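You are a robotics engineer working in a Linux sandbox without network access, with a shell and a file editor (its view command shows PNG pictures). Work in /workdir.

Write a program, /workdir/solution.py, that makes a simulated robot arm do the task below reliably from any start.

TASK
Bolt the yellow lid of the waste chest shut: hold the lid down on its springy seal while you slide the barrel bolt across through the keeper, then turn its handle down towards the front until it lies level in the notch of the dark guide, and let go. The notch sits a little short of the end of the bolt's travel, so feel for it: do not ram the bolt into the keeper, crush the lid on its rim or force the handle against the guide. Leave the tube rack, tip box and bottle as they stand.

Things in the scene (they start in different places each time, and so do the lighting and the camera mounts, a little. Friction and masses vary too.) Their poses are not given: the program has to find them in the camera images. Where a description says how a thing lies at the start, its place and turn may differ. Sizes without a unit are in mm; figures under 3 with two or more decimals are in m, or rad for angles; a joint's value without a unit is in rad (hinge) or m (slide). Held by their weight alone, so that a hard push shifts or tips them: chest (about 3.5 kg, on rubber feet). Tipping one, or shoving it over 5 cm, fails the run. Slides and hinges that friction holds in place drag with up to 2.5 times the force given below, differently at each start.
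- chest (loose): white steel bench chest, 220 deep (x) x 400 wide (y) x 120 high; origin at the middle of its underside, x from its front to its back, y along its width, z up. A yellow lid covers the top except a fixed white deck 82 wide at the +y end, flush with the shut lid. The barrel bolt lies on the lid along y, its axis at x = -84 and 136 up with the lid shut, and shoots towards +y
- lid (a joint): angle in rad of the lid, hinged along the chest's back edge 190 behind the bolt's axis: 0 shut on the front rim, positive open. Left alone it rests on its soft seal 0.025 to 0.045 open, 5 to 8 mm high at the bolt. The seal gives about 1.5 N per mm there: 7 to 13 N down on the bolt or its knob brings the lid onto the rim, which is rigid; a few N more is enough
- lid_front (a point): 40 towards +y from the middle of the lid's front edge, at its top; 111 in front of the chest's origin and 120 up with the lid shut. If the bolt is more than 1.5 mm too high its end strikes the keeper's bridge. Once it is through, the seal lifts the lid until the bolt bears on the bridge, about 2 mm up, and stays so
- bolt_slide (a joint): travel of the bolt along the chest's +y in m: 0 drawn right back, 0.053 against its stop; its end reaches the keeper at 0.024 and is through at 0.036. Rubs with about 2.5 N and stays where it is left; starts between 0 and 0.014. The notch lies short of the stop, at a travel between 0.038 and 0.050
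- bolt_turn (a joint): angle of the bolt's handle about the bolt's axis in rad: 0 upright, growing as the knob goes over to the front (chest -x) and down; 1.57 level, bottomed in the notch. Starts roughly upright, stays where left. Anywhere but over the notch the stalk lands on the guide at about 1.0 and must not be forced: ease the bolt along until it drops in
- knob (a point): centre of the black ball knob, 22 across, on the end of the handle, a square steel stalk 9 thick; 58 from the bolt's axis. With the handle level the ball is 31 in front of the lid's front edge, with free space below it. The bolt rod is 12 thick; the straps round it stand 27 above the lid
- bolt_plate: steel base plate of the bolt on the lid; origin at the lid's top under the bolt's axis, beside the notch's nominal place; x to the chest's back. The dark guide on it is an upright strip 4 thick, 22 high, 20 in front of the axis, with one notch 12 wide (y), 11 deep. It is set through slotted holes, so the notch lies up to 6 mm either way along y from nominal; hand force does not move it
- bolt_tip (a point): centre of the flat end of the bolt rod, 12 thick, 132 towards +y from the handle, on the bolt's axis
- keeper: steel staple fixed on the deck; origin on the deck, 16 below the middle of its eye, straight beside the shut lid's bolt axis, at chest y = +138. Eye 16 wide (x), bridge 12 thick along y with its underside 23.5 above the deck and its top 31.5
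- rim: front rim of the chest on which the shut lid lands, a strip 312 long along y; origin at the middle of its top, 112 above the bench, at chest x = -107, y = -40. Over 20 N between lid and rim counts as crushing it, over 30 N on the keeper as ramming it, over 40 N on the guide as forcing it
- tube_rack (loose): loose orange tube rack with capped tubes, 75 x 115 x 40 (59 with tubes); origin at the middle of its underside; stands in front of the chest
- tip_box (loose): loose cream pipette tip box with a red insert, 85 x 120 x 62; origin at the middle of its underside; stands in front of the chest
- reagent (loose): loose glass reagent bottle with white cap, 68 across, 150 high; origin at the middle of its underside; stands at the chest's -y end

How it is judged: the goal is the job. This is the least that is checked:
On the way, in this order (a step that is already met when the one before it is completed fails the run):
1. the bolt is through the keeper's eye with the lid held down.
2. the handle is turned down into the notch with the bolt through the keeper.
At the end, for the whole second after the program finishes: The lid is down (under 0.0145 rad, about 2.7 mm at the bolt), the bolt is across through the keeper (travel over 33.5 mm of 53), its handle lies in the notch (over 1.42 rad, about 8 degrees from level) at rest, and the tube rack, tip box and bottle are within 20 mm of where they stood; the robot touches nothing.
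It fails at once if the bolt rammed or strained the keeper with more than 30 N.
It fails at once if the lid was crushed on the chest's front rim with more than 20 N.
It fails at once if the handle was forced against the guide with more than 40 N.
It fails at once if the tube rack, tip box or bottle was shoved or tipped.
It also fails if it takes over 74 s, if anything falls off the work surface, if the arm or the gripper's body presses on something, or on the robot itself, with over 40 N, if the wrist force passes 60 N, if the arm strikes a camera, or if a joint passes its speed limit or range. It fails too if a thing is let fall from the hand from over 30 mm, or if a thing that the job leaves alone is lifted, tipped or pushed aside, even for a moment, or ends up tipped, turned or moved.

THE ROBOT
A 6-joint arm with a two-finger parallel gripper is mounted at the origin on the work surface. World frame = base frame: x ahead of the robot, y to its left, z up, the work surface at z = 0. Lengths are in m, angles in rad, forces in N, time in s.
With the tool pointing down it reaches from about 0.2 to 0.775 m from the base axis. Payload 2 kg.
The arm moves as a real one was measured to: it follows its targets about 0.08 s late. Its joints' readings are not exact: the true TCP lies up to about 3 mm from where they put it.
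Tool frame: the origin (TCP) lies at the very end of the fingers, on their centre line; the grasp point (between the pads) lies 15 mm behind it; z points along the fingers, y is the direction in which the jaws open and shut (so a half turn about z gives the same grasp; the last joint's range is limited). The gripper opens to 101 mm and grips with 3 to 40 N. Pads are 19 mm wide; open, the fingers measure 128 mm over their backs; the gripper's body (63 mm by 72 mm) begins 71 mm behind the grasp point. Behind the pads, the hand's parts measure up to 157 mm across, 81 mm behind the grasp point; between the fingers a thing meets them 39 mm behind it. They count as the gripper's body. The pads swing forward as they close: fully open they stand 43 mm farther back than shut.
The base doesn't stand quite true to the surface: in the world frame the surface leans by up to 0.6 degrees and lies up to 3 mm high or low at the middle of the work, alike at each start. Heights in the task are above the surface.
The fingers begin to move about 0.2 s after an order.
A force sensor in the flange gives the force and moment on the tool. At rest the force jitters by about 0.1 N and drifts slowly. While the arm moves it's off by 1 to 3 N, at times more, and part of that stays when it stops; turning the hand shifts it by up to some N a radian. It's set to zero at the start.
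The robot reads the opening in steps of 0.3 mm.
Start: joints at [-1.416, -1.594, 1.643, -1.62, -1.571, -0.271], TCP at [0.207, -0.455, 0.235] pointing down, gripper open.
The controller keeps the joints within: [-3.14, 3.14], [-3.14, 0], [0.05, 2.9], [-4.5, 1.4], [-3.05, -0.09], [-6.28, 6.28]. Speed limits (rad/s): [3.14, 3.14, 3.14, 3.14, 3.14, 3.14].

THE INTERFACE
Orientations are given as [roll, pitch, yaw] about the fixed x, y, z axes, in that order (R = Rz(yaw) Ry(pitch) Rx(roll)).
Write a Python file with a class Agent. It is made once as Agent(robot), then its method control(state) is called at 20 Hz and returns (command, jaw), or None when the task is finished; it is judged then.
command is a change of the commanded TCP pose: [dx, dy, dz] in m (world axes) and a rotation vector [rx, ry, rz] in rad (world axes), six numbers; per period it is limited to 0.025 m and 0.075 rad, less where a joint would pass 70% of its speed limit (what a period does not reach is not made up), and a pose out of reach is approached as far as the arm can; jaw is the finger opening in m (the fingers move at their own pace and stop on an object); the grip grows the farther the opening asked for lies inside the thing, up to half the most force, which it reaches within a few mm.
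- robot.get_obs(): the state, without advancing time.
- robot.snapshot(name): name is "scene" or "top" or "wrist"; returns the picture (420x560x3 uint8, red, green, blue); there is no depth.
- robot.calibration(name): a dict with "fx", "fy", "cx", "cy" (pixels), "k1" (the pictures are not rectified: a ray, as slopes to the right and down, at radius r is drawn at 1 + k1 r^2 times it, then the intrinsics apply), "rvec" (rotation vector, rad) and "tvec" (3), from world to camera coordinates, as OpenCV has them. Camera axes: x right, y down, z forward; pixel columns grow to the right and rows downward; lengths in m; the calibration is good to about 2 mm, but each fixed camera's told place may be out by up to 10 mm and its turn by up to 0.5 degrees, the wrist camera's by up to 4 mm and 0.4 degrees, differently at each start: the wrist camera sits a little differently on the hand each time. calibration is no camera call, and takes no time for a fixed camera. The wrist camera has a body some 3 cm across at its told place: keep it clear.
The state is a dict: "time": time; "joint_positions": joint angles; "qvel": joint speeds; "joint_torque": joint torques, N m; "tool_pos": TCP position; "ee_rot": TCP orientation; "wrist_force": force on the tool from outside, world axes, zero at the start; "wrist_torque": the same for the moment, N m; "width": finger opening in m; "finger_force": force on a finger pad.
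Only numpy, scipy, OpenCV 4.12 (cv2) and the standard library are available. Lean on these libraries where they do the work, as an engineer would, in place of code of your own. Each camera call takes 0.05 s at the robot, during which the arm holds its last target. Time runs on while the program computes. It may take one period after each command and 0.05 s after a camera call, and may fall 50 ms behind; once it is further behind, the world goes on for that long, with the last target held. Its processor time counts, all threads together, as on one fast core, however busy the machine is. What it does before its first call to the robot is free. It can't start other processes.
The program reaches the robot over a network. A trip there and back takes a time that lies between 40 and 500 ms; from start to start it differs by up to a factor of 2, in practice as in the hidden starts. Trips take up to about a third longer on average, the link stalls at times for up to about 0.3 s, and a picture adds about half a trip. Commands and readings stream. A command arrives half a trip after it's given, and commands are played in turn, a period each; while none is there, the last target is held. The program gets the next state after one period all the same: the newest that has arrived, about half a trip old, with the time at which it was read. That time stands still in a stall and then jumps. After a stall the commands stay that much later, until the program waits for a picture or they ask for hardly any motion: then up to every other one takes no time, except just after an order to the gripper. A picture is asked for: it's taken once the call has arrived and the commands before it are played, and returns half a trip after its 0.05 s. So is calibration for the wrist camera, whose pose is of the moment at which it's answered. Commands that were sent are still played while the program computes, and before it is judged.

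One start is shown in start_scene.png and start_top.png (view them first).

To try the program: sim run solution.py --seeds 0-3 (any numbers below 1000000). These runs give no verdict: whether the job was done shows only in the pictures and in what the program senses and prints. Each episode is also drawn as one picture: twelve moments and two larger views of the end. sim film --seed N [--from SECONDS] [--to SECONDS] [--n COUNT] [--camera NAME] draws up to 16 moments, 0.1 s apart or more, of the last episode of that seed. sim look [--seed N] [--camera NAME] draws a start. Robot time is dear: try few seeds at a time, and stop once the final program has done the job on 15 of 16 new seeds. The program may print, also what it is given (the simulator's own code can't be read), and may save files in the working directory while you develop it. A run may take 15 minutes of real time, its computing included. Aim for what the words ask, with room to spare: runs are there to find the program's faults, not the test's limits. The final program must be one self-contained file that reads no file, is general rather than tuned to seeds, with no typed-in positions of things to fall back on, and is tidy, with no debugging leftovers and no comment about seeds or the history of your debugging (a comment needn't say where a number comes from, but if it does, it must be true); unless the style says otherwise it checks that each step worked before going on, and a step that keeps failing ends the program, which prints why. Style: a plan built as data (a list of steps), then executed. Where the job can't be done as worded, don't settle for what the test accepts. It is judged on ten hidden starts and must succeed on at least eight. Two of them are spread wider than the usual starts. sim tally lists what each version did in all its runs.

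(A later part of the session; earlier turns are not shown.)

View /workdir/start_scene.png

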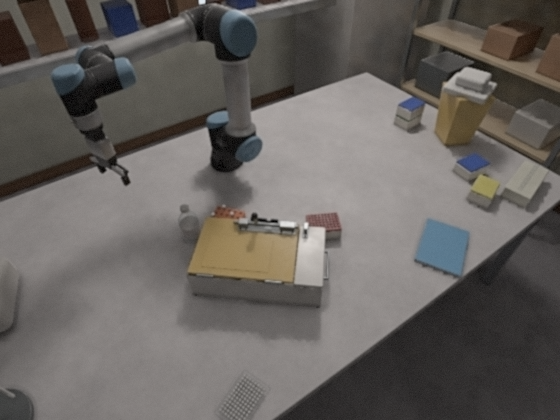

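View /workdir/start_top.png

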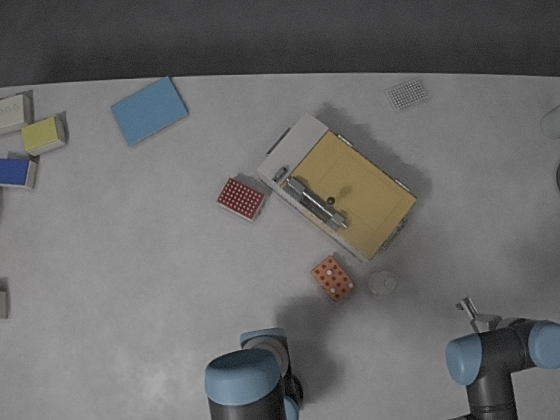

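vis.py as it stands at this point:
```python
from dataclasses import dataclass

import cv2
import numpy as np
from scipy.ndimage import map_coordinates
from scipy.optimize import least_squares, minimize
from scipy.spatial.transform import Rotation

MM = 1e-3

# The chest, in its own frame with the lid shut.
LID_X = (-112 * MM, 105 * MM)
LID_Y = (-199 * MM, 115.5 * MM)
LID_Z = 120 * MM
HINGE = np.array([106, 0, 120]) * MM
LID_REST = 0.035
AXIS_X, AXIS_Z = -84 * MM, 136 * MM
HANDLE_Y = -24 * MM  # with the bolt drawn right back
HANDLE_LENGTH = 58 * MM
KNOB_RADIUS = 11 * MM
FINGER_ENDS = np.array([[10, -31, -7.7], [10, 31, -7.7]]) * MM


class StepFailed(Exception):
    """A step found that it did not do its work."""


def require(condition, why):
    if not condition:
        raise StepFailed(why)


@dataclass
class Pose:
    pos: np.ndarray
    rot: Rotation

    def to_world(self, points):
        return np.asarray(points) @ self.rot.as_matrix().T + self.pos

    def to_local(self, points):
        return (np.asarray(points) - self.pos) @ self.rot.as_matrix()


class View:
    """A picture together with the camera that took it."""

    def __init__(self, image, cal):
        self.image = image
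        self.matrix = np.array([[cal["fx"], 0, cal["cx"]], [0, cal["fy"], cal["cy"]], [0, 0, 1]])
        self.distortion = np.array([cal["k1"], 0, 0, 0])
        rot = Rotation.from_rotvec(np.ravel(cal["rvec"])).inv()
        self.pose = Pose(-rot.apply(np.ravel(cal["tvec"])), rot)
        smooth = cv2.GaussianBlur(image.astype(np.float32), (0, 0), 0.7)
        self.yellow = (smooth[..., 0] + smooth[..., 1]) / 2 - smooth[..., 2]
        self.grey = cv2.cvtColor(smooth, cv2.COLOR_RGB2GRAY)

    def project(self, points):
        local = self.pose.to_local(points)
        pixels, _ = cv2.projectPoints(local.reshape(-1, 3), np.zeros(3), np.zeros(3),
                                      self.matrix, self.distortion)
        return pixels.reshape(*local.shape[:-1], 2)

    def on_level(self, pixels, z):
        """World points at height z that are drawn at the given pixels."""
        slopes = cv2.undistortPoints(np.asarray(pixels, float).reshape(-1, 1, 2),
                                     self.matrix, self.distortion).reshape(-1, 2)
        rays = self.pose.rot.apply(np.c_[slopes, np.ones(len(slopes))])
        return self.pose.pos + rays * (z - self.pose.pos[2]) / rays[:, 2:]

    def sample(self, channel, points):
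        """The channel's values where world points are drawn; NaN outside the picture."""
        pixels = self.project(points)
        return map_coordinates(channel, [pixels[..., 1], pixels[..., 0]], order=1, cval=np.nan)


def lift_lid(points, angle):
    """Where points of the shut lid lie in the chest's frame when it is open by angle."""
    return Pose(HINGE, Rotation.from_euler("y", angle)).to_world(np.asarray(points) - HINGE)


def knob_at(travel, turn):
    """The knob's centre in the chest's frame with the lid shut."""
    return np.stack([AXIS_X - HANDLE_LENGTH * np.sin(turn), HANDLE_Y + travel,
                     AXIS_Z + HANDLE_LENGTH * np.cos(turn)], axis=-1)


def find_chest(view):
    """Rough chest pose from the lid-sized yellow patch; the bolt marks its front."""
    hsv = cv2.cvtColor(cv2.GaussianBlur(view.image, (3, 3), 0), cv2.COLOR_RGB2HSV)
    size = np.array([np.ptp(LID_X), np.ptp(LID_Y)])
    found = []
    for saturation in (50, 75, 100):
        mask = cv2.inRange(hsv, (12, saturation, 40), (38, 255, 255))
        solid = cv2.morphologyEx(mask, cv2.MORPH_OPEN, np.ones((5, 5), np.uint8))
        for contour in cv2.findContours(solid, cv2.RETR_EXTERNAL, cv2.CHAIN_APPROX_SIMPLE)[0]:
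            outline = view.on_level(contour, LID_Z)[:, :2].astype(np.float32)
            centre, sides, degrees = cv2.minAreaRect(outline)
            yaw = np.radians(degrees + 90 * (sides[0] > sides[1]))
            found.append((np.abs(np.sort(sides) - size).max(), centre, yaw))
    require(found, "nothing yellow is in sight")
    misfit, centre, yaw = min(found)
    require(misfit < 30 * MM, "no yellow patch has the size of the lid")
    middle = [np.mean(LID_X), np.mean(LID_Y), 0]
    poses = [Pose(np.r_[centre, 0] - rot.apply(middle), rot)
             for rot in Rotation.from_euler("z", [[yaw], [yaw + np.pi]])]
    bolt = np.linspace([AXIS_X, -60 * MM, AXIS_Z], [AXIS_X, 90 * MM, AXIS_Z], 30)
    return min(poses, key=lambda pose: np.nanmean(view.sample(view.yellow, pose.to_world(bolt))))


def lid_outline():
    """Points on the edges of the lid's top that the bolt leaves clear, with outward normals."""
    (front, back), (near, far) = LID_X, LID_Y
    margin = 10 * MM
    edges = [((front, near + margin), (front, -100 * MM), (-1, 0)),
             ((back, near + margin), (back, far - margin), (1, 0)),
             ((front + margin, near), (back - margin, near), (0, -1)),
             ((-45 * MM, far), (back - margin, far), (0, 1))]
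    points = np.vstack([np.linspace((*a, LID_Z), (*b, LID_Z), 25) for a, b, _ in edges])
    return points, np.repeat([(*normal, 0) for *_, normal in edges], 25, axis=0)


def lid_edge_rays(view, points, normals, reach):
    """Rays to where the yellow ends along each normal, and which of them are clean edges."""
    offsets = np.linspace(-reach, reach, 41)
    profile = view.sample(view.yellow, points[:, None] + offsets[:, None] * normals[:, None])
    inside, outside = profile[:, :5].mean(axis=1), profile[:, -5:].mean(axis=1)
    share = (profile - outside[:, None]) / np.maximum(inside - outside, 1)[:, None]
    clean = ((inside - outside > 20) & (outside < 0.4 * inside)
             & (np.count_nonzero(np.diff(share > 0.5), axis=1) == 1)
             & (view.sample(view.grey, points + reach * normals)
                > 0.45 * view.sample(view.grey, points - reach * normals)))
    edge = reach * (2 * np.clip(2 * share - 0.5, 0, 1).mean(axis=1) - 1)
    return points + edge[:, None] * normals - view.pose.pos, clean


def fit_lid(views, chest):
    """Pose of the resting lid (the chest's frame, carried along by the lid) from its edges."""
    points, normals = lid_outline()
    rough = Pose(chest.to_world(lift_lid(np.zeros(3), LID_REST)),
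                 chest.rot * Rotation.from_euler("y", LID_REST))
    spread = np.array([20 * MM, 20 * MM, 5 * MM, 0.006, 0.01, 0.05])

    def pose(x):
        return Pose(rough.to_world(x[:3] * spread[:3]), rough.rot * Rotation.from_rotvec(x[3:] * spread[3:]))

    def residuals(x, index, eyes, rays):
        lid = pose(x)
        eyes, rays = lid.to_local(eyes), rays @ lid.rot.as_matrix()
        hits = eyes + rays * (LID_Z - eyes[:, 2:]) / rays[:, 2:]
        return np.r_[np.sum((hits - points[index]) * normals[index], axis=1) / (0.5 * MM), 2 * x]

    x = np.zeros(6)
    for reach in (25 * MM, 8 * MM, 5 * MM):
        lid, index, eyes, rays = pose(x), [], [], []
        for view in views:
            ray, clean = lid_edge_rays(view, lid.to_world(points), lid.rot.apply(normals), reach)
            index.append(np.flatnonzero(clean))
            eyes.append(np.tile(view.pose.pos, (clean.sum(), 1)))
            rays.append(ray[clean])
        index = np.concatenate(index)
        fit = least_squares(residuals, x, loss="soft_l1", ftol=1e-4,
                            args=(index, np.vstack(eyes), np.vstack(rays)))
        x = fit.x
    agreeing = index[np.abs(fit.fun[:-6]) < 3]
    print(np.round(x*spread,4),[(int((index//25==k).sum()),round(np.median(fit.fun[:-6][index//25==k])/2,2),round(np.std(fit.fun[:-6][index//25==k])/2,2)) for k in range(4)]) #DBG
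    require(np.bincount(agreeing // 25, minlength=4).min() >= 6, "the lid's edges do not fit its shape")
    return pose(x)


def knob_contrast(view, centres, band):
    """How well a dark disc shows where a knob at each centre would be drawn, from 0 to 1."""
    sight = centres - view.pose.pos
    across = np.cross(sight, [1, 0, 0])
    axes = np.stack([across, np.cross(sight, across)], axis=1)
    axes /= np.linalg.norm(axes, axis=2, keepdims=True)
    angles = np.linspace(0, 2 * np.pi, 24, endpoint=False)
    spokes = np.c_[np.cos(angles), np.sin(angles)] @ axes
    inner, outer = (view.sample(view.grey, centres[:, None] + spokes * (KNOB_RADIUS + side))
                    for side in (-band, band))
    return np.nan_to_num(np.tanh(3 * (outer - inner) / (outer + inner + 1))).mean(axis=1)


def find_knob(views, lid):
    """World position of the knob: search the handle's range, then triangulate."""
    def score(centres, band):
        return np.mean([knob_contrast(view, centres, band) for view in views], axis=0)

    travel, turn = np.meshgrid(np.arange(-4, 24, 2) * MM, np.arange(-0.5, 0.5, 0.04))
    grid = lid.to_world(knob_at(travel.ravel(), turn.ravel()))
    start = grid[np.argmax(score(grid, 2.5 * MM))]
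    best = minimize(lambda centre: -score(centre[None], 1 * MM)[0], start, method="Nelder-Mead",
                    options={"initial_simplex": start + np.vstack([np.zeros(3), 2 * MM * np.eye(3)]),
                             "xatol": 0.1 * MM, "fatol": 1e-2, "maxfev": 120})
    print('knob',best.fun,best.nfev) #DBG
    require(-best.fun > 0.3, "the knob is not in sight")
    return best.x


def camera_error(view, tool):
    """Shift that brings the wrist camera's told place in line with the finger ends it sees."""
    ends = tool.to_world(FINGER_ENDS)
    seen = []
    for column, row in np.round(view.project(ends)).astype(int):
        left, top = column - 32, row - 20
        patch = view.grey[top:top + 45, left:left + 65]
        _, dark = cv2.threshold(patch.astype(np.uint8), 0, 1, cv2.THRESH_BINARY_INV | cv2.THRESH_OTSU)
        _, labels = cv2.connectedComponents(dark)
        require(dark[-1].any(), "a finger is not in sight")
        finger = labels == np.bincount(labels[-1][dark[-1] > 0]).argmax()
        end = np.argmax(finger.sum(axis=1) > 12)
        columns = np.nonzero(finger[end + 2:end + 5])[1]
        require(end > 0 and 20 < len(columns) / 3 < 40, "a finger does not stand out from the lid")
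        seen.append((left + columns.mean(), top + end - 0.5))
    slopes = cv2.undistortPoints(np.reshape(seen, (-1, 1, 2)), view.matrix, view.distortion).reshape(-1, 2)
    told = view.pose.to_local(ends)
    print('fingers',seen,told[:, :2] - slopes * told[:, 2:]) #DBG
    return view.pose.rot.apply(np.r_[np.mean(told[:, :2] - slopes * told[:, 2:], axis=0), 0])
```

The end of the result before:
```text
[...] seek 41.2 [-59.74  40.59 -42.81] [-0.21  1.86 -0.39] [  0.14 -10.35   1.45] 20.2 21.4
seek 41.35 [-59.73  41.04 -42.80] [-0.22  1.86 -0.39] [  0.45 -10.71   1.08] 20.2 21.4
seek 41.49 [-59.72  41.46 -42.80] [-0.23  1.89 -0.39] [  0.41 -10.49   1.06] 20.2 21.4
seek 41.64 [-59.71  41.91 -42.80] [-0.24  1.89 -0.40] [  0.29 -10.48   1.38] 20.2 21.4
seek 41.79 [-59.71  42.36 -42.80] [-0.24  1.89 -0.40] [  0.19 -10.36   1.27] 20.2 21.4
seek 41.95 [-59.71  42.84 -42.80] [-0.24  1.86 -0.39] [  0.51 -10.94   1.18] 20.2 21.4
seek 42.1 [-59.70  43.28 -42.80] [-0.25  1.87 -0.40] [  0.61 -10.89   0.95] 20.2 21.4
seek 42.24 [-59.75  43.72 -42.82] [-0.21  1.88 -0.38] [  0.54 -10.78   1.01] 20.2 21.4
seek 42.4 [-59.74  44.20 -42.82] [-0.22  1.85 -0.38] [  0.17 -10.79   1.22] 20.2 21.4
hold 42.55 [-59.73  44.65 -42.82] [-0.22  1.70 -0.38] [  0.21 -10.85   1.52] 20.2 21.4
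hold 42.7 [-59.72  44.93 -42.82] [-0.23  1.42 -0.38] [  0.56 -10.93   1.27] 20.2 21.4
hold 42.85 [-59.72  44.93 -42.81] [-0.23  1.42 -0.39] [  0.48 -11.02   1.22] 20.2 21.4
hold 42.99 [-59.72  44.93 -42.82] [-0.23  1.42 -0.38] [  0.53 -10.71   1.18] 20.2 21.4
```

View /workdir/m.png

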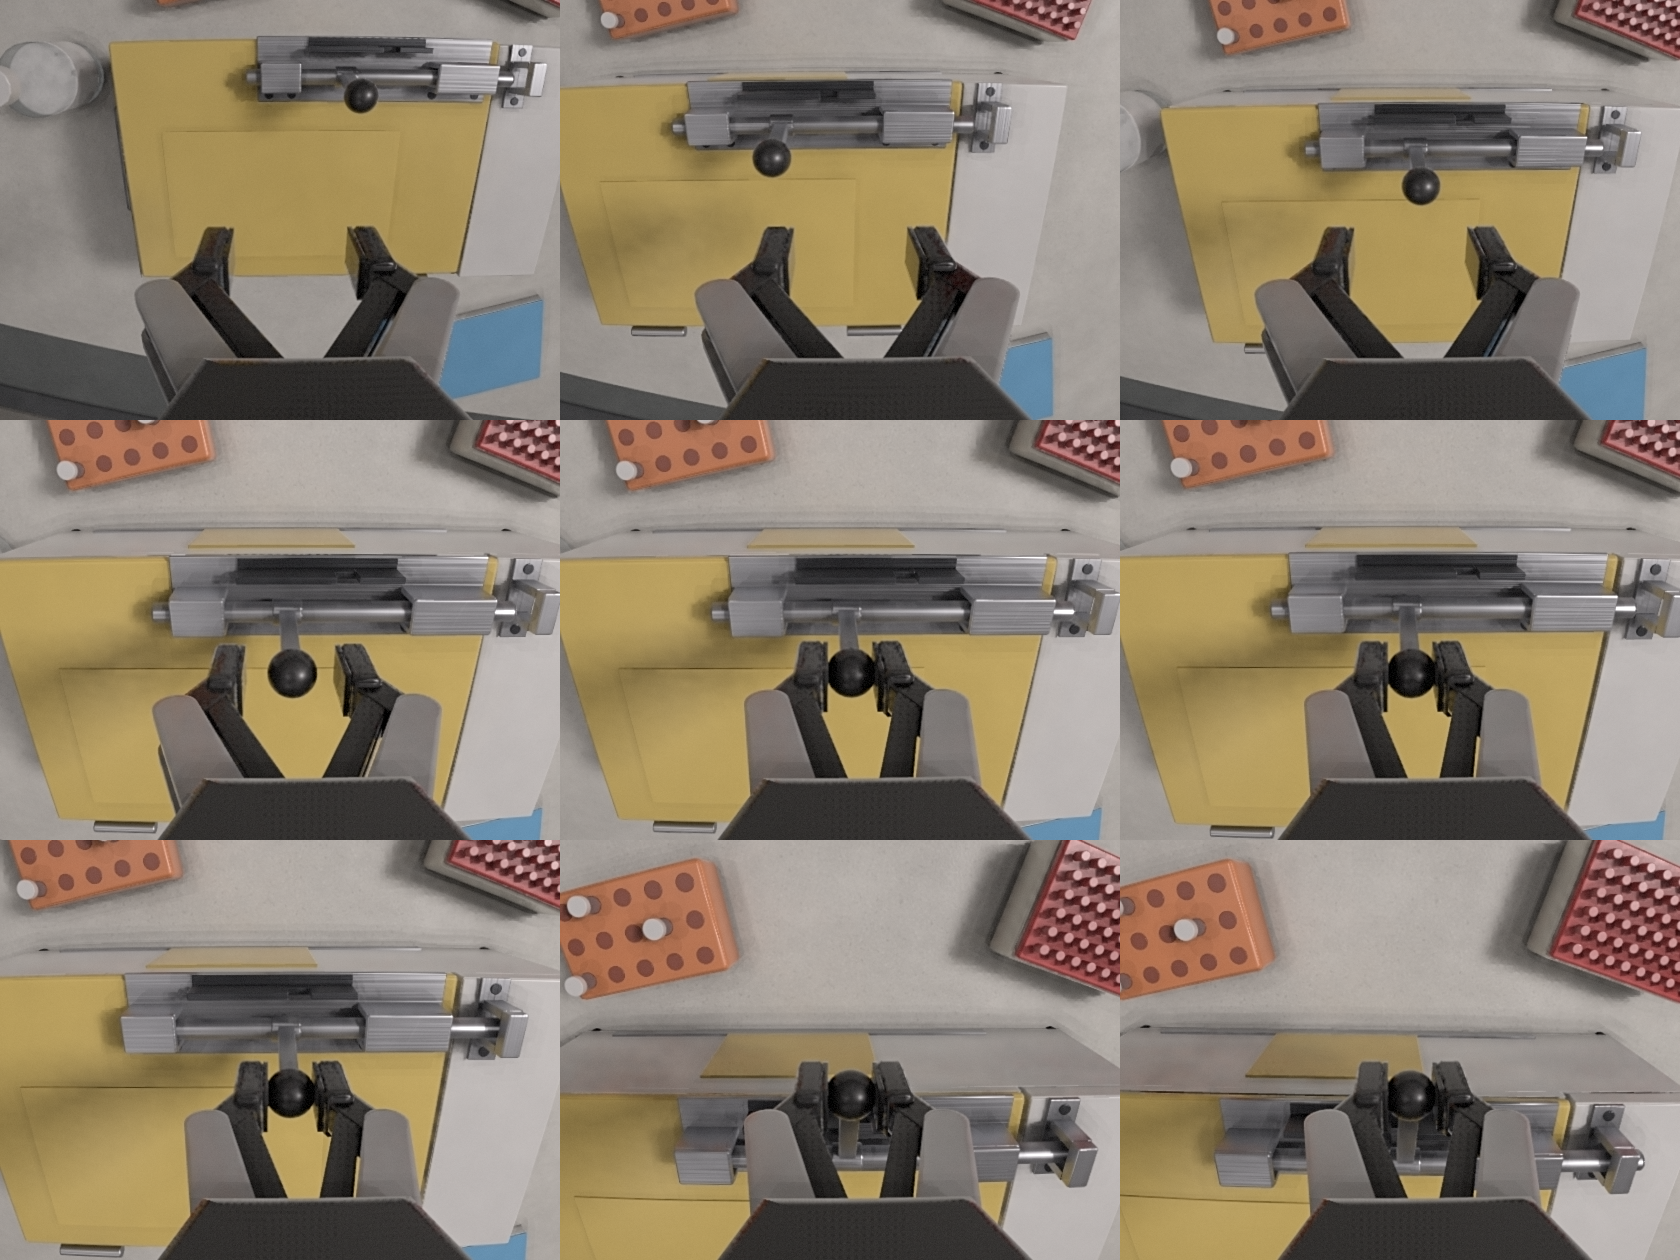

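```bash
cd /workdir; cat > solution.py <<'E'
"""Bolt the waste chest's lid shut.

The hand points down throughout and pinches the ball knob along the bolt's axis, so that the
ball pivots between the pads as the handle turns. The cameras find the lid and the knob; the
rim, the guide and the notch are found by feel. PLAN, near the end, lists the steps.
"""
from collections import deque
from dataclasses import dataclass
from typing import Callable

import cv2
import numpy as np
from scipy.ndimage import map_coordinates
from scipy.optimize import least_squares, minimize
from scipy.spatial.transform import Rotation

MM = 1e-3
PERIOD = 0.05
ALONG, UP = np.eye(3)[1:]

# The chest, in its own frame with the lid shut.
LID_X = (-112 * MM, 105 * MM)
LID_Y = (-199 * MM, 115.5 * MM)
LID_Z = 120 * MM
LID_REST = 0.035
HINGE = np.array([106, 0, 120]) * MM
AXIS = np.array([-84, -24, 136]) * MM  # foot of the handle with the bolt drawn right back
HANDLE_LENGTH = 58 * MM
KNOB_RADIUS = 11 * MM
SEAL_STIFFNESS = 1.5 / MM

# Bolt travels and handle angles.
KEEPER_TRAVEL = 24 * MM
THROUGH_TRAVEL = 36 * MM
SHOT_TRAVEL = 38 * MM  # where the notch may lie at the earliest
LAST_TRAVEL = 51.5 * MM
CLEAR_TURN = 0.85  # the stalk is still clear of the guide
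DROPPED_TURN = 1.27  # reached only inside the notch
LEVEL_TURN = np.pi / 2

# Forces at the knob.
RIM_PRESS = 5.0  # on top of what the seal takes
MOST_PRESS = 16.5
MOST_SLIDE = 13.0
MOST_TURN = 9.0
GUIDE_PRESS = 4.0  # on top of the handle's drag; the guide feels about three times this
STALK_PRESS = 3.0  # along the stalk, which keeps the chest on its feet

# The hand.
HAND_DOWN = Rotation.from_euler("xyz", [np.pi, 0, np.pi])  # camera on the chest's front side
OPEN_JAW, GRIP_JAW = 50 * MM, 12 * MM
FINGER_ENDS = np.array([[10, -31.5, -7.7], [10, 31.5, -7.7]]) * MM  # tool frame, at OPEN_JAW
GRIP_DEPTH = 13 * MM  # of the knob's centre behind the TCP
VIEWPOINTS = np.array([[-55, -70, 285], [-65, 50, 260]]) * MM  # TCP, in the chest's frame
LEASH = 3 * MM  # in contact, the most that the target may run ahead of the arm
GIVE = 0.12 * MM  # per s and N of force error, against stiff contacts
TURN_GIVE = 0.7 * MM  # the same, for the handle lying on the guide


class StepFailed(Exception):
    """A step found that it did not do its work."""


def require(condition, why):
    if not condition:
        raise StepFailed(why)


# ---------------------------------------------------------------- geometry

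@dataclass
class Pose:
    pos: np.ndarray
    rot: Rotation

    def to_world(self, points):
        return np.asarray(points) @ self.rot.as_matrix().T + self.pos

    def to_local(self, points):
        return (np.asarray(points) - self.pos) @ self.rot.as_matrix()


def swing(lid, angle):
    """The lid's pose (the chest's frame, carried along by the lid) once opened by angle."""
    turn = Rotation.from_euler("y", angle)
    return Pose(lid.to_world(HINGE - turn.apply(HINGE)), lid.rot * turn)


def outward(turn):
    """Direction of the stalk, from the bolt's axis to the knob."""
    return np.stack([-np.sin(turn), np.zeros_like(turn), np.cos(turn)], axis=-1)


def onward(turn):
    """Direction in which the knob moves as the handle is turned down."""
    return outward(turn + np.pi / 2)


def turn_of(offset):
    """The handle's angle with the knob at this offset from the bolt's axis."""
    return np.arctan2(-offset[0], offset[2])


# ---------------------------------------------------------------- seeing

class View:
    """A picture together with the camera that took it."""

    def __init__(self, image, cal):
        self.image = image
        self.matrix = np.array([[cal["fx"], 0, cal["cx"]], [0, cal["fy"], cal["cy"]], [0, 0, 1]])
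        self.distortion = np.array([cal["k1"], 0, 0, 0])
        rot = Rotation.from_rotvec(np.ravel(cal["rvec"])).inv()
        self.pose = Pose(-rot.apply(np.ravel(cal["tvec"])), rot)
        smooth = cv2.GaussianBlur(image.astype(np.float32), (0, 0), 0.7)
        self.yellow = (smooth[..., 0] + smooth[..., 1]) / 2 - smooth[..., 2]
        self.grey = cv2.cvtColor(smooth, cv2.COLOR_RGB2GRAY)

    def project(self, points):
        local = self.pose.to_local(points)
        pixels, _ = cv2.projectPoints(local.reshape(-1, 3), np.zeros(3), np.zeros(3),
                                      self.matrix, self.distortion)
        return pixels.reshape(*local.shape[:-1], 2)

    def slopes(self, pixels):
        pixels = np.asarray(pixels, float).reshape(-1, 1, 2)
        return cv2.undistortPoints(pixels, self.matrix, self.distortion).reshape(-1, 2)

    def on_level(self, pixels, z):
        """World points at height z that are drawn at the given pixels."""
        slopes = self.slopes(pixels)
        rays = self.pose.rot.apply(np.c_[slopes, np.ones(len(slopes))])
        return self.pose.pos + rays * (z - self.pose.pos[2]) / rays[:, 2:]

    def sample(self, channel, points):
        """The channel's values where world points are drawn; NaN outside the picture."""
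        pixels = self.project(points)
        return map_coordinates(channel, [pixels[..., 1], pixels[..., 0]], order=1, cval=np.nan)


def find_chest(view):
    """Rough pose of the chest, from the lid-sized yellow patch; the bolt marks its front."""
    hsv = cv2.cvtColor(cv2.GaussianBlur(view.image, (3, 3), 0), cv2.COLOR_RGB2HSV)
    size = np.array([np.ptp(LID_X), np.ptp(LID_Y)])
    patches = []
    for saturation in (35, 50, 75, 100):
        mask = cv2.inRange(hsv, (12, saturation, 40), (38, 255, 255))
        mask = cv2.morphologyEx(mask, cv2.MORPH_OPEN, np.ones((5, 5), np.uint8))
        for contour in cv2.findContours(mask, cv2.RETR_EXTERNAL, cv2.CHAIN_APPROX_SIMPLE)[0]:
            outline = view.on_level(contour, LID_Z)[:, :2].astype(np.float32)
            centre, sides, degrees = cv2.minAreaRect(outline)
            yaw = np.radians(degrees + 90 * (sides[0] > sides[1]))
            patches.append((np.abs(np.sort(sides) - size).max(), centre, yaw))
    require(patches, "nothing yellow is in sight")
    misfit, centre, yaw = min(patches)
    require(misfit < 30 * MM, "no yellow patch has the size of the lid")
    middle = [np.mean(LID_X), np.mean(LID_Y), 0]
    poses = [Pose(np.r_[centre, 0] - rot.apply(middle), rot)
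             for rot in Rotation.from_euler("z", [[yaw], [yaw + np.pi]])]
    rod = np.linspace(AXIS - 40 * MM * ALONG, AXIS + 110 * MM * ALONG, 30)
    return min(poses, key=lambda pose: np.nanmean(view.sample(view.yellow, pose.to_world(rod))))


def camera_error(view, tool):
    """Shift that brings the wrist camera's told place in line with the finger ends it sees."""
    ends = tool.to_world(FINGER_ENDS)
    seen = []
    for column, row in np.round(view.project(ends)).astype(int):
        left, top = column - 36, row - 22
        patch = view.grey[top:row + 25, left:column + 37].astype(np.uint8)
        _, dark = cv2.threshold(patch, 0, 1, cv2.THRESH_BINARY_INV | cv2.THRESH_OTSU)
        end = np.argmax(dark.sum(axis=1) > 12)
        columns = np.flatnonzero(dark[end + 2:end + 5].any(axis=0))
        require(end > 0 and len(columns) > 20 and np.ptp(columns) < 40,
                "a finger does not stand out from the lid")
        seen.append((left + (columns[0] + columns[-1]) / 2, top + end - 0.5))
    told = view.pose.to_local(ends)
    shift = np.mean(told[:, :2] - view.slopes(seen) * told[:, 2:], axis=0)
    return view.pose.rot.apply(np.r_[shift, 0])


def lid_outline(count=25):
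    """Points on the lid's top edges clear of the bolt, their normals and their edge's number."""
    (front, back), (near, far) = LID_X, LID_Y
    margin = 10 * MM
    edges = [((front, near + margin), (front, -100 * MM), (-1, 0)),
             ((back, near + margin), (back, far - margin), (1, 0)),
             ((front + margin, near), (back - margin, near), (0, -1)),
             ((-45 * MM, far), (back - margin, far), (0, 1))]
    points = np.vstack([np.linspace((*a, LID_Z), (*b, LID_Z), count) for a, b, _ in edges])
    normals = np.repeat([(*normal, 0) for *_, normal in edges], count, axis=0)
    return points, normals, np.repeat(np.arange(len(edges)), count)


def yellow_ends(view, points, normals, reach):
    """Where the yellow ends along each point's normal, and whether it ends cleanly there."""
    offsets = np.linspace(-reach, reach, 41)
    profile = view.sample(view.yellow, points[:, None] + offsets[:, None] * normals[:, None])
    inside, outside = profile[:, :5].mean(axis=1), profile[:, -5:].mean(axis=1)
    share = (profile - outside[:, None]) / np.maximum(inside - outside, 1)[:, None]
    clear_of_fingers = (view.sample(view.grey, points + reach * normals)
                        > 0.45 * view.sample(view.grey, points - reach * normals))
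    clean = (clear_of_fingers & (inside - outside > 15) & (outside < 0.5 * inside)
             & (np.count_nonzero(np.diff(share > 0.5), axis=1) == 1))
    distance = reach * (2 * np.clip(2 * share - 0.5, 0, 1).mean(axis=1) - 1)
    return points + distance[:, None] * normals, clean


def fit_lid(views, rough):
    """Refine a rough pose of the lid on its edges."""
    points, normals, edge_numbers = lid_outline()
    spread = np.array([10 * MM, 10 * MM, 2.5 * MM, 0.003, 0.005, 0.025])

    def pose(x):
        shift, turn = np.split(x * spread, 2)
        return Pose(rough.to_world(shift), rough.rot * Rotation.from_rotvec(turn))

    def residuals(x, index, eyes, ends):
        lid = pose(x)
        eyes, ends = lid.to_local(eyes), lid.to_local(ends)
        hits = eyes + (ends - eyes) * (LID_Z - eyes[:, 2:]) / (ends - eyes)[:, 2:]
        return np.r_[np.sum((hits - points[index]) * normals[index], axis=1) / (0.5 * MM), x]

    x = np.zeros(6)
    cameras = np.array([view.pose.pos for view in views])
    for reach in (30 * MM, 10 * MM, 5 * MM):
        lid = pose(x)
        ends, clean = map(np.array, zip(*(
            yellow_ends(view, lid.to_world(points), lid.rot.apply(normals), reach) for view in views)))
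        seen_by, index = np.nonzero(clean)
        fit = least_squares(residuals, x, loss="soft_l1", ftol=1e-4,
                            args=(index, cameras[seen_by], ends[clean]))
        x = fit.x
    agreeing = edge_numbers[index[np.abs(fit.fun[:len(index)]) < 3]]
    require(np.bincount(agreeing, minlength=4).min() >= 5, "the lid's edges do not fit its shape")
    return pose(x)


def knob_contrast(view, centres, band):
    """How well a dark disc shows where a knob at each centre would be drawn, up to 1."""
    sight = centres - view.pose.pos
    across = np.cross(sight, [1, 0, 0])
    axes = np.stack([across, np.cross(sight, across)], axis=1)
    axes /= np.linalg.norm(axes, axis=2, keepdims=True)
    angles = np.linspace(0, 2 * np.pi, 24, endpoint=False)
    spokes = np.c_[np.cos(angles), np.sin(angles)] @ axes
    inner, outer = (view.sample(view.grey, centres[:, None] + spokes * (KNOB_RADIUS + side))
                    for side in (-band, band))
    return np.nan_to_num(np.tanh(3 * (outer - inner) / (outer + inner + 1))).mean(axis=1)


def find_knob(views, lid, travels, turns):
    """World position of the knob: search the given travels and turns, then triangulate."""
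    def score(centres, band):
        return np.mean([knob_contrast(view, centres, band) for view in views], axis=0)

    grid = AXIS + travels[:, None, None] * ALONG + HANDLE_LENGTH * outward(turns)
    grid = lid.to_world(grid.reshape(-1, 3))
    start = grid[np.argmax(score(grid, 3 * MM))]
    simplex = start + np.vstack([np.zeros(3), 2 * MM * np.eye(3)])
    best = minimize(lambda centre: -score(centre[None], 1 * MM)[0], start, method="Nelder-Mead",
                    options={"initial_simplex": simplex, "xatol": 0.1 * MM, "fatol": 0.01})
    require(-best.fun > 0.3, "the knob is not in sight")
    offset = lid.to_local(best.x) - AXIS
    require(abs(np.hypot(offset[0], offset[2]) - HANDLE_LENGTH) < 8 * MM,
            "what looks like the knob is not on the handle")
    return best.x


# ---------------------------------------------------------------- moving

class Arm:
    """The commanded pose and the newest readings. Its generators yield one command a period."""

    def __init__(self, state):
        self.state = state
        self.target = self.pose
        self.jaw = OPEN_JAW
        self.fresh = True
        self.forces = deque([state["wrist_force"]], maxlen=8)
        self.force_zero = np.zeros(3)

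    def read(self, state):
        self.fresh = state["time"] > self.state["time"]
        self.state = state
        if self.fresh:
            self.forces.append(state["wrist_force"])

    @property
    def pose(self):
        return Pose(np.array(self.state["tool_pos"]), Rotation.from_euler("xyz", self.state["ee_rot"]))

    @property
    def force(self):
        return np.mean(list(self.forces)[-2:], axis=0) - self.force_zero

    def nudge(self, shift=np.zeros(3), turn=np.zeros(3)):
        self.target = Pose(self.target.pos + shift, Rotation.from_rotvec(turn) * self.target.rot)
        return np.r_[shift, turn], self.jaw

    def wait(self, seconds, until=lambda: False):
        """Hold still for some seconds of readings; returns whether until() ended it early."""
        end = self.state["time"] + seconds
        while self.state["time"] < end and not until():
            yield self.nudge()
        return until()

    def tare(self):
        yield from self.wait(0.5)
        self.force_zero = np.mean(self.forces, axis=0)

    def move(self, pos, rot, speed=0.2):
        """Move smoothly through free space and wait for the arm to arrive."""
        shift, turn = pos - self.target.pos, (rot * self.target.rot.inv()).as_rotvec()
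        seconds = max(0.3 + np.linalg.norm(shift) / speed, np.linalg.norm(turn) / 0.85)
        phase = np.linspace(0, 1, int(seconds / PERIOD) + 2)
        for share in np.diff(phase ** 2 * (3 - 2 * phase)):
            yield self.nudge(share * shift, share * turn)
        arrived = yield from self.wait(2, lambda: np.linalg.norm(self.pose.pos - pos) < 0.3 * MM)
        if not arrived:
            self.target = self.pose
        require(arrived, "the arm did not reach its target")


# ---------------------------------------------------------------- the job

class Job:
    """The steps, and what they learn on the way.

    Work on the knob is done in the bolt frame: the chest's axes, with the origin at the foot of
    the handle when the lid is shut and the bolt is drawn right back.
    """

    def __init__(self, robot, arm):
        self.robot, self.arm = robot, arm
        self.chest = None
        self.bolt = None
        self.knob_seen = None
        self.turn_drag = 0.0
        self.sweep = 1

    @property
    def knob(self):
        return self.bolt.to_local(self.arm.state["tool_pos"]) + GRIP_DEPTH * UP

    @property
    def aim(self):
        """Where the knob is commanded to be."""
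        return self.bolt.to_local(self.arm.target.pos) + GRIP_DEPTH * UP

    @property
    def travel(self):
        return self.knob[1]

    @property
    def turn(self):
        return turn_of(self.knob)

    @property
    def sunk(self):
        """How far the upright handle has been pushed down."""
        return self.bolt.to_local(self.knob_seen)[2] - self.knob[2]

    def push(self, direction):
        """The force that the hand puts on the knob in a direction of the bolt frame."""
        return -self.arm.force @ self.bolt.rot.apply(direction)

    def holds_knob(self):
        state = self.arm.state
        return abs(state["width"] - 2 * KNOB_RADIUS) < 4 * MM and state["finger_force"] > 8

    def work(self, velocity, done, seconds, why):
        """Move the held knob at velocity() until done(), pausing whenever the link stalls."""
        end = self.arm.state["time"] + seconds
        while not done():
            require(self.holds_knob(), "the knob slipped out of the fingers")
            require(self.arm.state["time"] < end, why)
            yield self.arm.nudge(self.bolt.rot.apply(velocity()) * PERIOD * self.arm.fresh)

    def advance(self, direction, speed, leash=LEASH):
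        """Velocity in a direction, held back so that late readings cannot let force build up."""
        slack = leash - (self.aim - self.knob) @ direction
        return direction * np.clip(slack / PERIOD, 0, speed)

    def lean(self, direction, force, give=GIVE):
        """Velocity that brings the push in a direction to the given force."""
        return direction * give * (force - self.push(direction))

    def shutting_force(self):
        return min(SEAL_STIFFNESS * self.sunk + RIM_PRESS, MOST_PRESS)

    def hold_lid(self):
        return self.lean(UP, self.shutting_force())

    def turn_down(self, speed, leash=LEASH):
        """Velocity round the bolt's axis that gives way along the stalk and the bolt."""
        turn = turn_of(self.aim) + speed * PERIOD / HANDLE_LENGTH / 2
        return (self.advance(onward(turn), speed, leash)
                + self.lean(-outward(turn), STALK_PRESS) + self.lean(ALONG, 0))

    def stalk_load(self):
        """The push on the knob beyond what it takes to turn the free handle."""
        return self.push(onward(self.turn)) - self.turn_drag

    def look(self, camera):
        return View(self.robot.snapshot(camera), self.robot.calibration(camera))

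    def survey(self, lid_angle, travels, turns):
        """The lid's pose and the knob's position, from wrist pictures above the chest."""
        views = []
        for viewpoint in self.chest.to_world(VIEWPOINTS):
            yield from self.arm.move(viewpoint, self.chest.rot * HAND_DOWN)
            views.append(self.look("wrist"))
        error = camera_error(views[-1], self.arm.target)
        for view in views:
            view.pose.pos += error
        lid = fit_lid(views, swing(self.chest, lid_angle))
        shut = swing(lid, -lid_angle)
        heading = Rotation.from_euler("z", shut.rot.as_euler("xyz")[2])
        self.chest = Pose(shut.to_world(AXIS) - heading.apply(AXIS), heading)
        return lid, find_knob(views, lid, travels, turns)

    def locate_chest(self):
        yield self.arm.nudge()
        self.chest = find_chest(self.look("top"))

    def grip_knob(self):
        arm = self.arm
        _, self.knob_seen = yield from self.survey(
            LID_REST, np.arange(-4, 26, 2) * MM, np.arange(-0.6, 0.6, 0.04))
        self.bolt = Pose(self.chest.to_world(AXIS), self.chest.rot)
        rot = self.chest.rot * HAND_DOWN
        yield from arm.move(self.knob_seen + 25 * MM * UP, rot)
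        yield from arm.move(self.knob_seen - GRIP_DEPTH * UP, rot, speed=0.05)
        yield from arm.tare()
        arm.jaw = GRIP_JAW
        require((yield from arm.wait(2.5, self.holds_knob)), "the fingers did not close on the knob")
        yield from arm.wait(0.3)

    def press_lid(self):
        yield from self.work(lambda: self.advance(-UP, 3 * MM, leash=2 * MM),
                             lambda: self.push(-UP) > self.shutting_force() - 1.5 or self.sunk > 13 * MM,
                             10, "the lid did not come down")
        yield from self.arm.wait(0.4)
        require(self.sunk > 3 * MM, "the lid is blocked above its rim")
        require(self.sunk < 13 * MM, "the knob slides in the fingers")
        knob = self.knob
        self.bolt.pos[2] += knob[2] - np.sqrt(HANDLE_LENGTH ** 2 - knob[0] ** 2)

    def shoot_bolt(self):
        def velocity():
            require(self.push(ALONG) < MOST_SLIDE, f"the bolt is blocked at {self.travel / MM:.0f} mm")
            speed = np.clip(1.5 * (SHOT_TRAVEL - self.travel), 1.5 * MM, 8 * MM)
            return self.advance(ALONG, speed) + self.hold_lid()

        yield from self.work(velocity, lambda: self.travel > SHOT_TRAVEL, 16, "the bolt does not slide")

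    def draw_bolt_back(self):
        yield from self.work(lambda: self.advance(-ALONG, 6 * MM) + self.hold_lid(),
                             lambda: self.travel < KEEPER_TRAVEL - 3 * MM, 6, "the bolt is stuck")

    def turn_to_guide(self):
        drags = deque(maxlen=20)

        def swing_freely():
            drags.append(self.push(onward(self.turn)))
            require(drags[-1] < MOST_TURN, f"the handle is blocked at {self.turn:.2f} rad")
            return self.turn_down(20 * MM, leash=10 * MM)

        yield from self.work(lambda: self.advance(UP, 3 * MM) + self.lean(ALONG, 0),
                             lambda: self.push(-UP) < 2 * STALK_PRESS, 3, "the lid's load does not ease")
        yield from self.work(swing_freely, lambda: turn_of(self.aim) > CLEAR_TURN,
                             10, "the handle does not turn")
        self.turn_drag = np.median(drags)
        yield from self.work(lambda: self.turn_down(6 * MM, leash=2 * MM),
                             lambda: self.stalk_load() > GUIDE_PRESS - 1 or self.turn > DROPPED_TURN,
                             10, "the handle did not reach the guide")

    def feel_for_notch(self):
        """Rest the stalk on the guide and ease the bolt along for as long as the guide bears it."""
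        def velocity():
            bearing = np.clip(2.5 * self.stalk_load() / GUIDE_PRESS - 1, 0, 1)
            room = LAST_TRAVEL - self.travel if self.sweep > 0 else self.travel - THROUGH_TRAVEL
            free = room > 0 and self.push(self.sweep * ALONG) < MOST_SLIDE
            require(free or bearing < 1, "the stalk did not drop anywhere along the guide")
            return (self.advance(self.sweep * ALONG, 2.5 * MM * bearing * free)
                    + self.lean(onward(self.turn), self.turn_drag + GUIDE_PRESS, TURN_GIVE)
                    + self.lean(-outward(self.turn), STALK_PRESS))

        yield from self.work(velocity, lambda: self.turn > DROPPED_TURN, 16, "the stalk did not drop")

    def reverse_sweep(self):
        self.sweep = -self.sweep
        yield from self.arm.wait(0.2)

    def seat_handle(self):
        def bottomed():
            if self.turn < LEVEL_TURN - 0.05:
                return self.push(onward(self.turn)) > MOST_TURN
            return self.stalk_load() > GUIDE_PRESS or self.turn > LEVEL_TURN + 0.25

        yield from self.work(lambda: self.turn_down(6 * MM, leash=2 * MM), bottomed,
                             12, "the handle did not reach the bottom of the notch")
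        require(-0.1 < self.turn - LEVEL_TURN < 0.25, f"the handle stopped at {self.turn:.2f} rad")

    def relax(self):
        """Take the hand's load off the knob, so that nothing springs when it is let go."""
        for _ in range(20):
            yield self.arm.nudge(self.arm.force * GIVE * PERIOD * self.arm.fresh)

    def let_go(self):
        arm = self.arm
        if arm.jaw == OPEN_JAW:
            return
        yield from self.relax()
        arm.jaw = OPEN_JAW
        opened = yield from arm.wait(2.5, lambda: arm.state["width"] > OPEN_JAW - 2 * MM)
        require(opened, "the fingers did not open")
        clear = np.r_[arm.target.pos[:2], self.chest.to_world(VIEWPOINTS)[:, 2].min()]
        yield from arm.move(clear, arm.target.rot)

    def inspect(self):
        lid, knob = yield from self.survey(0.01, np.arange(26, 58, 2) * MM, np.arange(0.8, 1.8, 0.04))
        offset = lid.to_local(knob) - AXIS
        travel, turn = offset[1], turn_of(offset)
        seen = f"the bolt is seen at {travel / MM:.1f} mm, its handle at {turn:.2f} rad"
        require(travel > THROUGH_TRAVEL - 1.5 * MM and turn > LEVEL_TURN - 0.12, seen)
        print(f"Bolted: {seen}.")


@dataclass(frozen=True)
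class Step:
    name: str
    action: Callable
    tries: int = 1
    before_retry: Callable = None


PLAN = [
    Step("locate the chest", Job.locate_chest, tries=3),
    Step("find and grip the knob", Job.grip_knob, tries=3, before_retry=Job.let_go),
    Step("press the lid onto its rim", Job.press_lid, tries=2),
    Step("slide the bolt through the keeper", Job.shoot_bolt, tries=3, before_retry=Job.draw_bolt_back),
    Step("turn the handle onto the guide", Job.turn_to_guide),
    Step("feel for the notch", Job.feel_for_notch, tries=3, before_retry=Job.reverse_sweep),
    Step("seat the handle in the notch", Job.seat_handle, tries=2, before_retry=Job.relax),
    Step("let go", Job.let_go),
    Step("inspect the bolt", Job.inspect, tries=2),
]


def attempt(job, step):
    """Carry out a step, trying again as often as it allows; returns whether it worked."""
    for count in range(1, step.tries + 1):
        try:
            if count > 1 and step.before_retry:
                yield from step.before_retry(job)
            yield from step.action(job)
            return True
        except StepFailed as failure:
            print(f"Could not {step.name} (try {count} of {step.tries}): {failure}.")
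    return False


def execute(job, plan):
    for step in plan:
        if not (yield from attempt(job, step)):
            print(f"Giving up: could not {step.name}.")
            yield from attempt(job, Step("let go", Job.let_go))
            return


class Agent:
    def __init__(self, robot):
        self.arm = Arm(robot.get_obs())
        self.job = Job(robot, self.arm)
        self.commands = execute(self.job, PLAN)

    def control(self, state):
        self.arm.read(state)
        return next(self.commands, None)
E
cat > devtail.py <<'E'

# ---- development logging
import pickle, hashlib
_LOG=dict(L=[],V=[],S=[],tag='')
_att=attempt
def attempt(job,step):
    _LOG['tag']=step.action.__name__
    ok=yield from _att(job,step)
    if job.bolt is not None:
        F=np.array([l[4] for l in _LOG['L'] if l[0]==_LOG['tag'] and l[6]>8] or [np.zeros(5)])
        print(f"{_LOG['tag']:15s} t={job.arm.state['time']:.1f} tr={job.travel*1e3:.1f} th={job.turn:.3f} r={np.hypot(*job.knob[::2])*1e3:.1f} sunk={job.sunk*1e3:.1f} drag={job.turn_drag:.1f} max|x,y,z,t,r|={np.abs(F).max(0).round(1)}")
    return ok
_look=Job.look
def look(s,c):
    im=s.robot.snapshot(c); cal=s.robot.calibration(c); _LOG['V'].append((c,im,cal,s.arm.target.pos,s.arm.target.rot)); return View(im,cal)
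Job.look=look
_sv=Job.survey
def survey(s,*a):
    lid,k=yield from _sv(s,*a)
    o=lid.to_local(k)-AXIS
    print('survey axis',(lid.to_world(AXIS)*1e3).round(1),lid.rot.as_euler('xyz').round(3),'knob',(o*1e3).round(1),'r',round(np.hypot(o[0],o[2])*1e3,1))
    return lid,k
Job.survey=survey
_A=Agent
class Agent(_A):
    def control(s,st):
        c=_A.control(s,st); j=s.job
        if j.bolt is not None:
            _LOG['L'].append((_LOG['tag'],st['time'],j.knob,j.aim,np.array([j.push(d) for d in (np.eye(3)[0],ALONG,-UP,onward(j.turn),-outward(j.turn))]),st['width'],st['finger_force']))
        if c is None:
            n=hashlib.md5(np.array(_LOG['V'][0][2]['tvec']).tobytes()).hexdigest()[:5]; print('log',n)
            pickle.dump(_LOG,open(f'd/r_{n}.pkl','wb'))
        return c
E
cat > pl.py <<'E'
import pickle,sys,numpy as np,cv2
rows=[]
for n in sys.argv[1:]:
    L=[l for l in pickle.load(open(f'd/r_{n}.pkl','rb'))['L'] if l[6]>1]
    im=np.full((330,1600,3),255,np.uint8); t0=L[0][1]; sx=1590/max(30,L[-1][1]-t0)
    X=np.array([(l[1]-t0)*sx for l in L]); Y=lambda v:250-np.asarray(v)*11
    for f in range(-5,25,5): cv2.line(im,(0,int(Y(f))),(1600,int(Y(f))),(210,)*3 if f else (90,)*3); cv2.putText(im,str(f),(1570,int(Y(f))),0,.4,(0,0,0))
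    for i,l in enumerate(L):
        if i==0 or l[0]!=L[i-1][0]: cv2.line(im,(int(X[i]),0),(int(X[i]),330),(150,)*3); cv2.putText(im,f'{l[0][:8]} {l[1]:.0f}' if i else n,(int(X[i]),12 if i else 26),0,.4,(0,0,0))
    F=np.array([l[4] for l in L]);K=np.array([l[2] for l in L])
    for v,c in ((F[:,1],(0,160,0)),(F[:,2],(255,0,0)),(F[:,3],(0,0,255)),(F[:,4],(200,200,0)),(K[:,1]*400,(0,0,0)),(np.arctan2(-K[:,0],K[:,2])*10,(200,0,200))):
        cv2.polylines(im,[np.c_[X,Y(v)].astype(np.int32)],False,c,1,cv2.LINE_AA)
    rows.append(im)
cv2.imwrite('m.png',np.vstack(rows))
E
cat solution.py devtail.py > dev.py; sim run dev.py --seeds 0-2 | tee out.txt; python3 pl.py $(awk '$1=="log"{print $2}' out.txt)
```

View /workdir/m.png

```text
seed 0: ran (48.94 s, 0.06 s of it while the program computed)
  peaks (forces smoothed over 0.04 s; joint_speed as a share of its limit): {'wrist_N': 18.95, 'joint_speed': 0.44}
  printed:
    survey axis [536.4  58.3 137.9] [-0.013  0.025  0.251] knob [ 6.4  9.8 63. ] r 63.4
    grip_knob       t=8.9 tr=11.1 th=-0.122 r=69.9 sunk=-0.0 drag=0.0 max|x,y,z,t,r|=[1.3 4.  2.2 1.4 2.1]
    press_lid       t=12.4 tr=11.0 th=-0.167 r=58.0 sunk=7.6 drag=0.0 max|x,y,z,t,r|=[ 2.2  4.5 18.2  3.1 18. ]
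    shoot_bolt      t=17.1 tr=38.0 th=-0.135 r=64.1 sunk=1.2 drag=0.0 max|x,y,z,t,r|=[ 3.3 12.7 18.3  2.6 18.2]
    turn_to_guide   t=22.4 tr=38.1 th=1.025 r=62.5 sunk=32.4 drag=2.6 max|x,y,z,t,r|=[ 4.8 10.7  3.6  5.5  2.9]
    Could not feel for the notch (try 1 of 3): the stalk did not drop anywhere along the guide.
    Could not feel for the notch (try 2 of 3): the stalk did not drop anywhere along the guide.
    Could not feel for the notch (try 3 of 3): the stalk did not drop anywhere along the guide.
    feel_for_notch  t=44.9 tr=51.6 th=1.091 r=61.2 sunk=36.6 drag=2.6 max|x,y,z,t,r|=[5.4 9.3 7.9 7.1 3.9]
    Giving up: could not feel for the notch.
    let_go          t=47.5 tr=52.3 th=0.392 r=143.2 sunk=-67.5 drag=2.6 max|x,y,z,t,r|=[1.3 8.2 6.9 6.5 2.7]
    log 3fc26
seed 1: ran (48.93 s, 0.05 s of it while the program computed)
  peaks (forces smoothed over 0.04 s; joint_speed as a share of its limit): {'wrist_N': 16.67, 'joint_speed': 0.35}
  printed:
    survey axis [553.  170.3 136.8] [-0.     0.024  0.879] knob [10.   0.6 62.6] r 63.4
    grip_knob       t=9.3 tr=0.7 th=-0.173 r=70.0 sunk=-0.0 drag=0.0 max|x,y,z,t,r|=[0.9 1.4 0.6 0.9 0.6]
    press_lid       t=12.5 tr=0.5 th=-0.228 r=58.0 sunk=7.0 drag=0.0 max|x,y,z,t,r|=[ 2.5  3.7 15.9  1.1 16.1]
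    shoot_bolt      t=18.5 tr=38.0 th=-0.187 r=64.2 sunk=0.4 drag=0.0 max|x,y,z,t,r|=[ 3.4 12.5 15.9  1.9 16.1]
    turn_to_guide   t=23.8 tr=38.2 th=1.009 r=61.6 sunk=30.7 drag=2.1 max|x,y,z,t,r|=[ 5.2 11.8  3.   4.9  3.1]
    Could not feel for the notch (try 1 of 3): the stalk did not drop anywhere along the guide.
    Could not feel for the notch (try 2 of 3): the stalk did not drop anywhere along the guide.
    Could not feel for the notch (try 3 of 3): the stalk did not drop anywhere along the guide.
    feel_for_notch  t=45.1 tr=51.5 th=1.088 r=60.0 sunk=35.6 drag=2.1 max|x,y,z,t,r|=[6.2 8.2 7.6 6.6 4.5]
    Giving up: could not feel for the notch.
    let_go          t=47.6 tr=52.2 th=0.386 r=141.8 sunk=-67.9 drag=2.1 max|x,y,z,t,r|=[0.3 6.4 6.5 5.7 3.2]
    log b9773
seed 2: ran (37.95 s, 0.11 s of it while the program computed)
  peaks (forces smoothed over 0.04 s; joint_speed as a share of its limit): {'wrist_N': 18.08, 'joint_speed': 0.56}
  printed:
    survey axis [528.3   8.  136.5] [-0.001  0.023 -0.337] knob [ 2.3 12.  63.6] r 63.6
    grip_knob       t=8.5 tr=11.9 th=-0.061 r=70.3 sunk=-0.0 drag=0.0 max|x,y,z,t,r|=[0.8 1.3 0.7 0.8 0.7]
    press_lid       t=12.0 tr=11.9 th=-0.094 r=58.0 sunk=7.2 drag=0.0 max|x,y,z,t,r|=[ 1.1  2.4 18.   1.2 18. ]
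    shoot_bolt      t=16.3 tr=38.1 th=-0.064 r=61.3 sunk=3.7 drag=0.0 max|x,y,z,t,r|=[ 2.9  9.  17.8  2.4 17.8]
    turn_to_guide   t=21.8 tr=37.3 th=1.058 r=60.3 sunk=35.4 drag=2.7 max|x,y,z,t,r|=[ 4.3  6.3 10.   5.5  9.9]
    feel_for_notch  t=27.7 tr=42.1 th=1.272 r=60.2 sunk=47.2 drag=2.7 max|x,y,z,t,r|=[1.8 5.9 7.1 6.8 4.2]
    seat_handle     t=31.0 tr=42.1 th=1.570 r=59.8 sunk=64.9 drag=2.7 max|x,y,z,t,r|=[3.8 1.6 5.9 5.9 3.8]
    let_go          t=33.8 tr=42.0 th=0.427 r=144.8 sunk=-66.9 drag=2.7 max|x,y,z,t,r|=[4.3 0.5 7.5 7.5 4.3]
    survey axis [528.4   8.5 132.9] [-0.005  0.004 -0.338] knob [-59.3  42.2   4.6] r 59.5
    Bolted: the bolt is seen at 42.2 mm, its handle at 1.49 rad.
    inspect         t=36.4 tr=73.8 th=-0.143 r=133.1 sunk=-66.8 drag=2.7 max|x,y,z,t,r|=[0. 0. 0. 0. 0.]
    log 560dd
seed 0 drawn, picture: /workdir/pics/film_6_0.png
seed 1 drawn, picture: /workdir/pics/film_6_1.png
seed 2 drawn, picture: /workdir/pics/film_6_2.png
3 run
```

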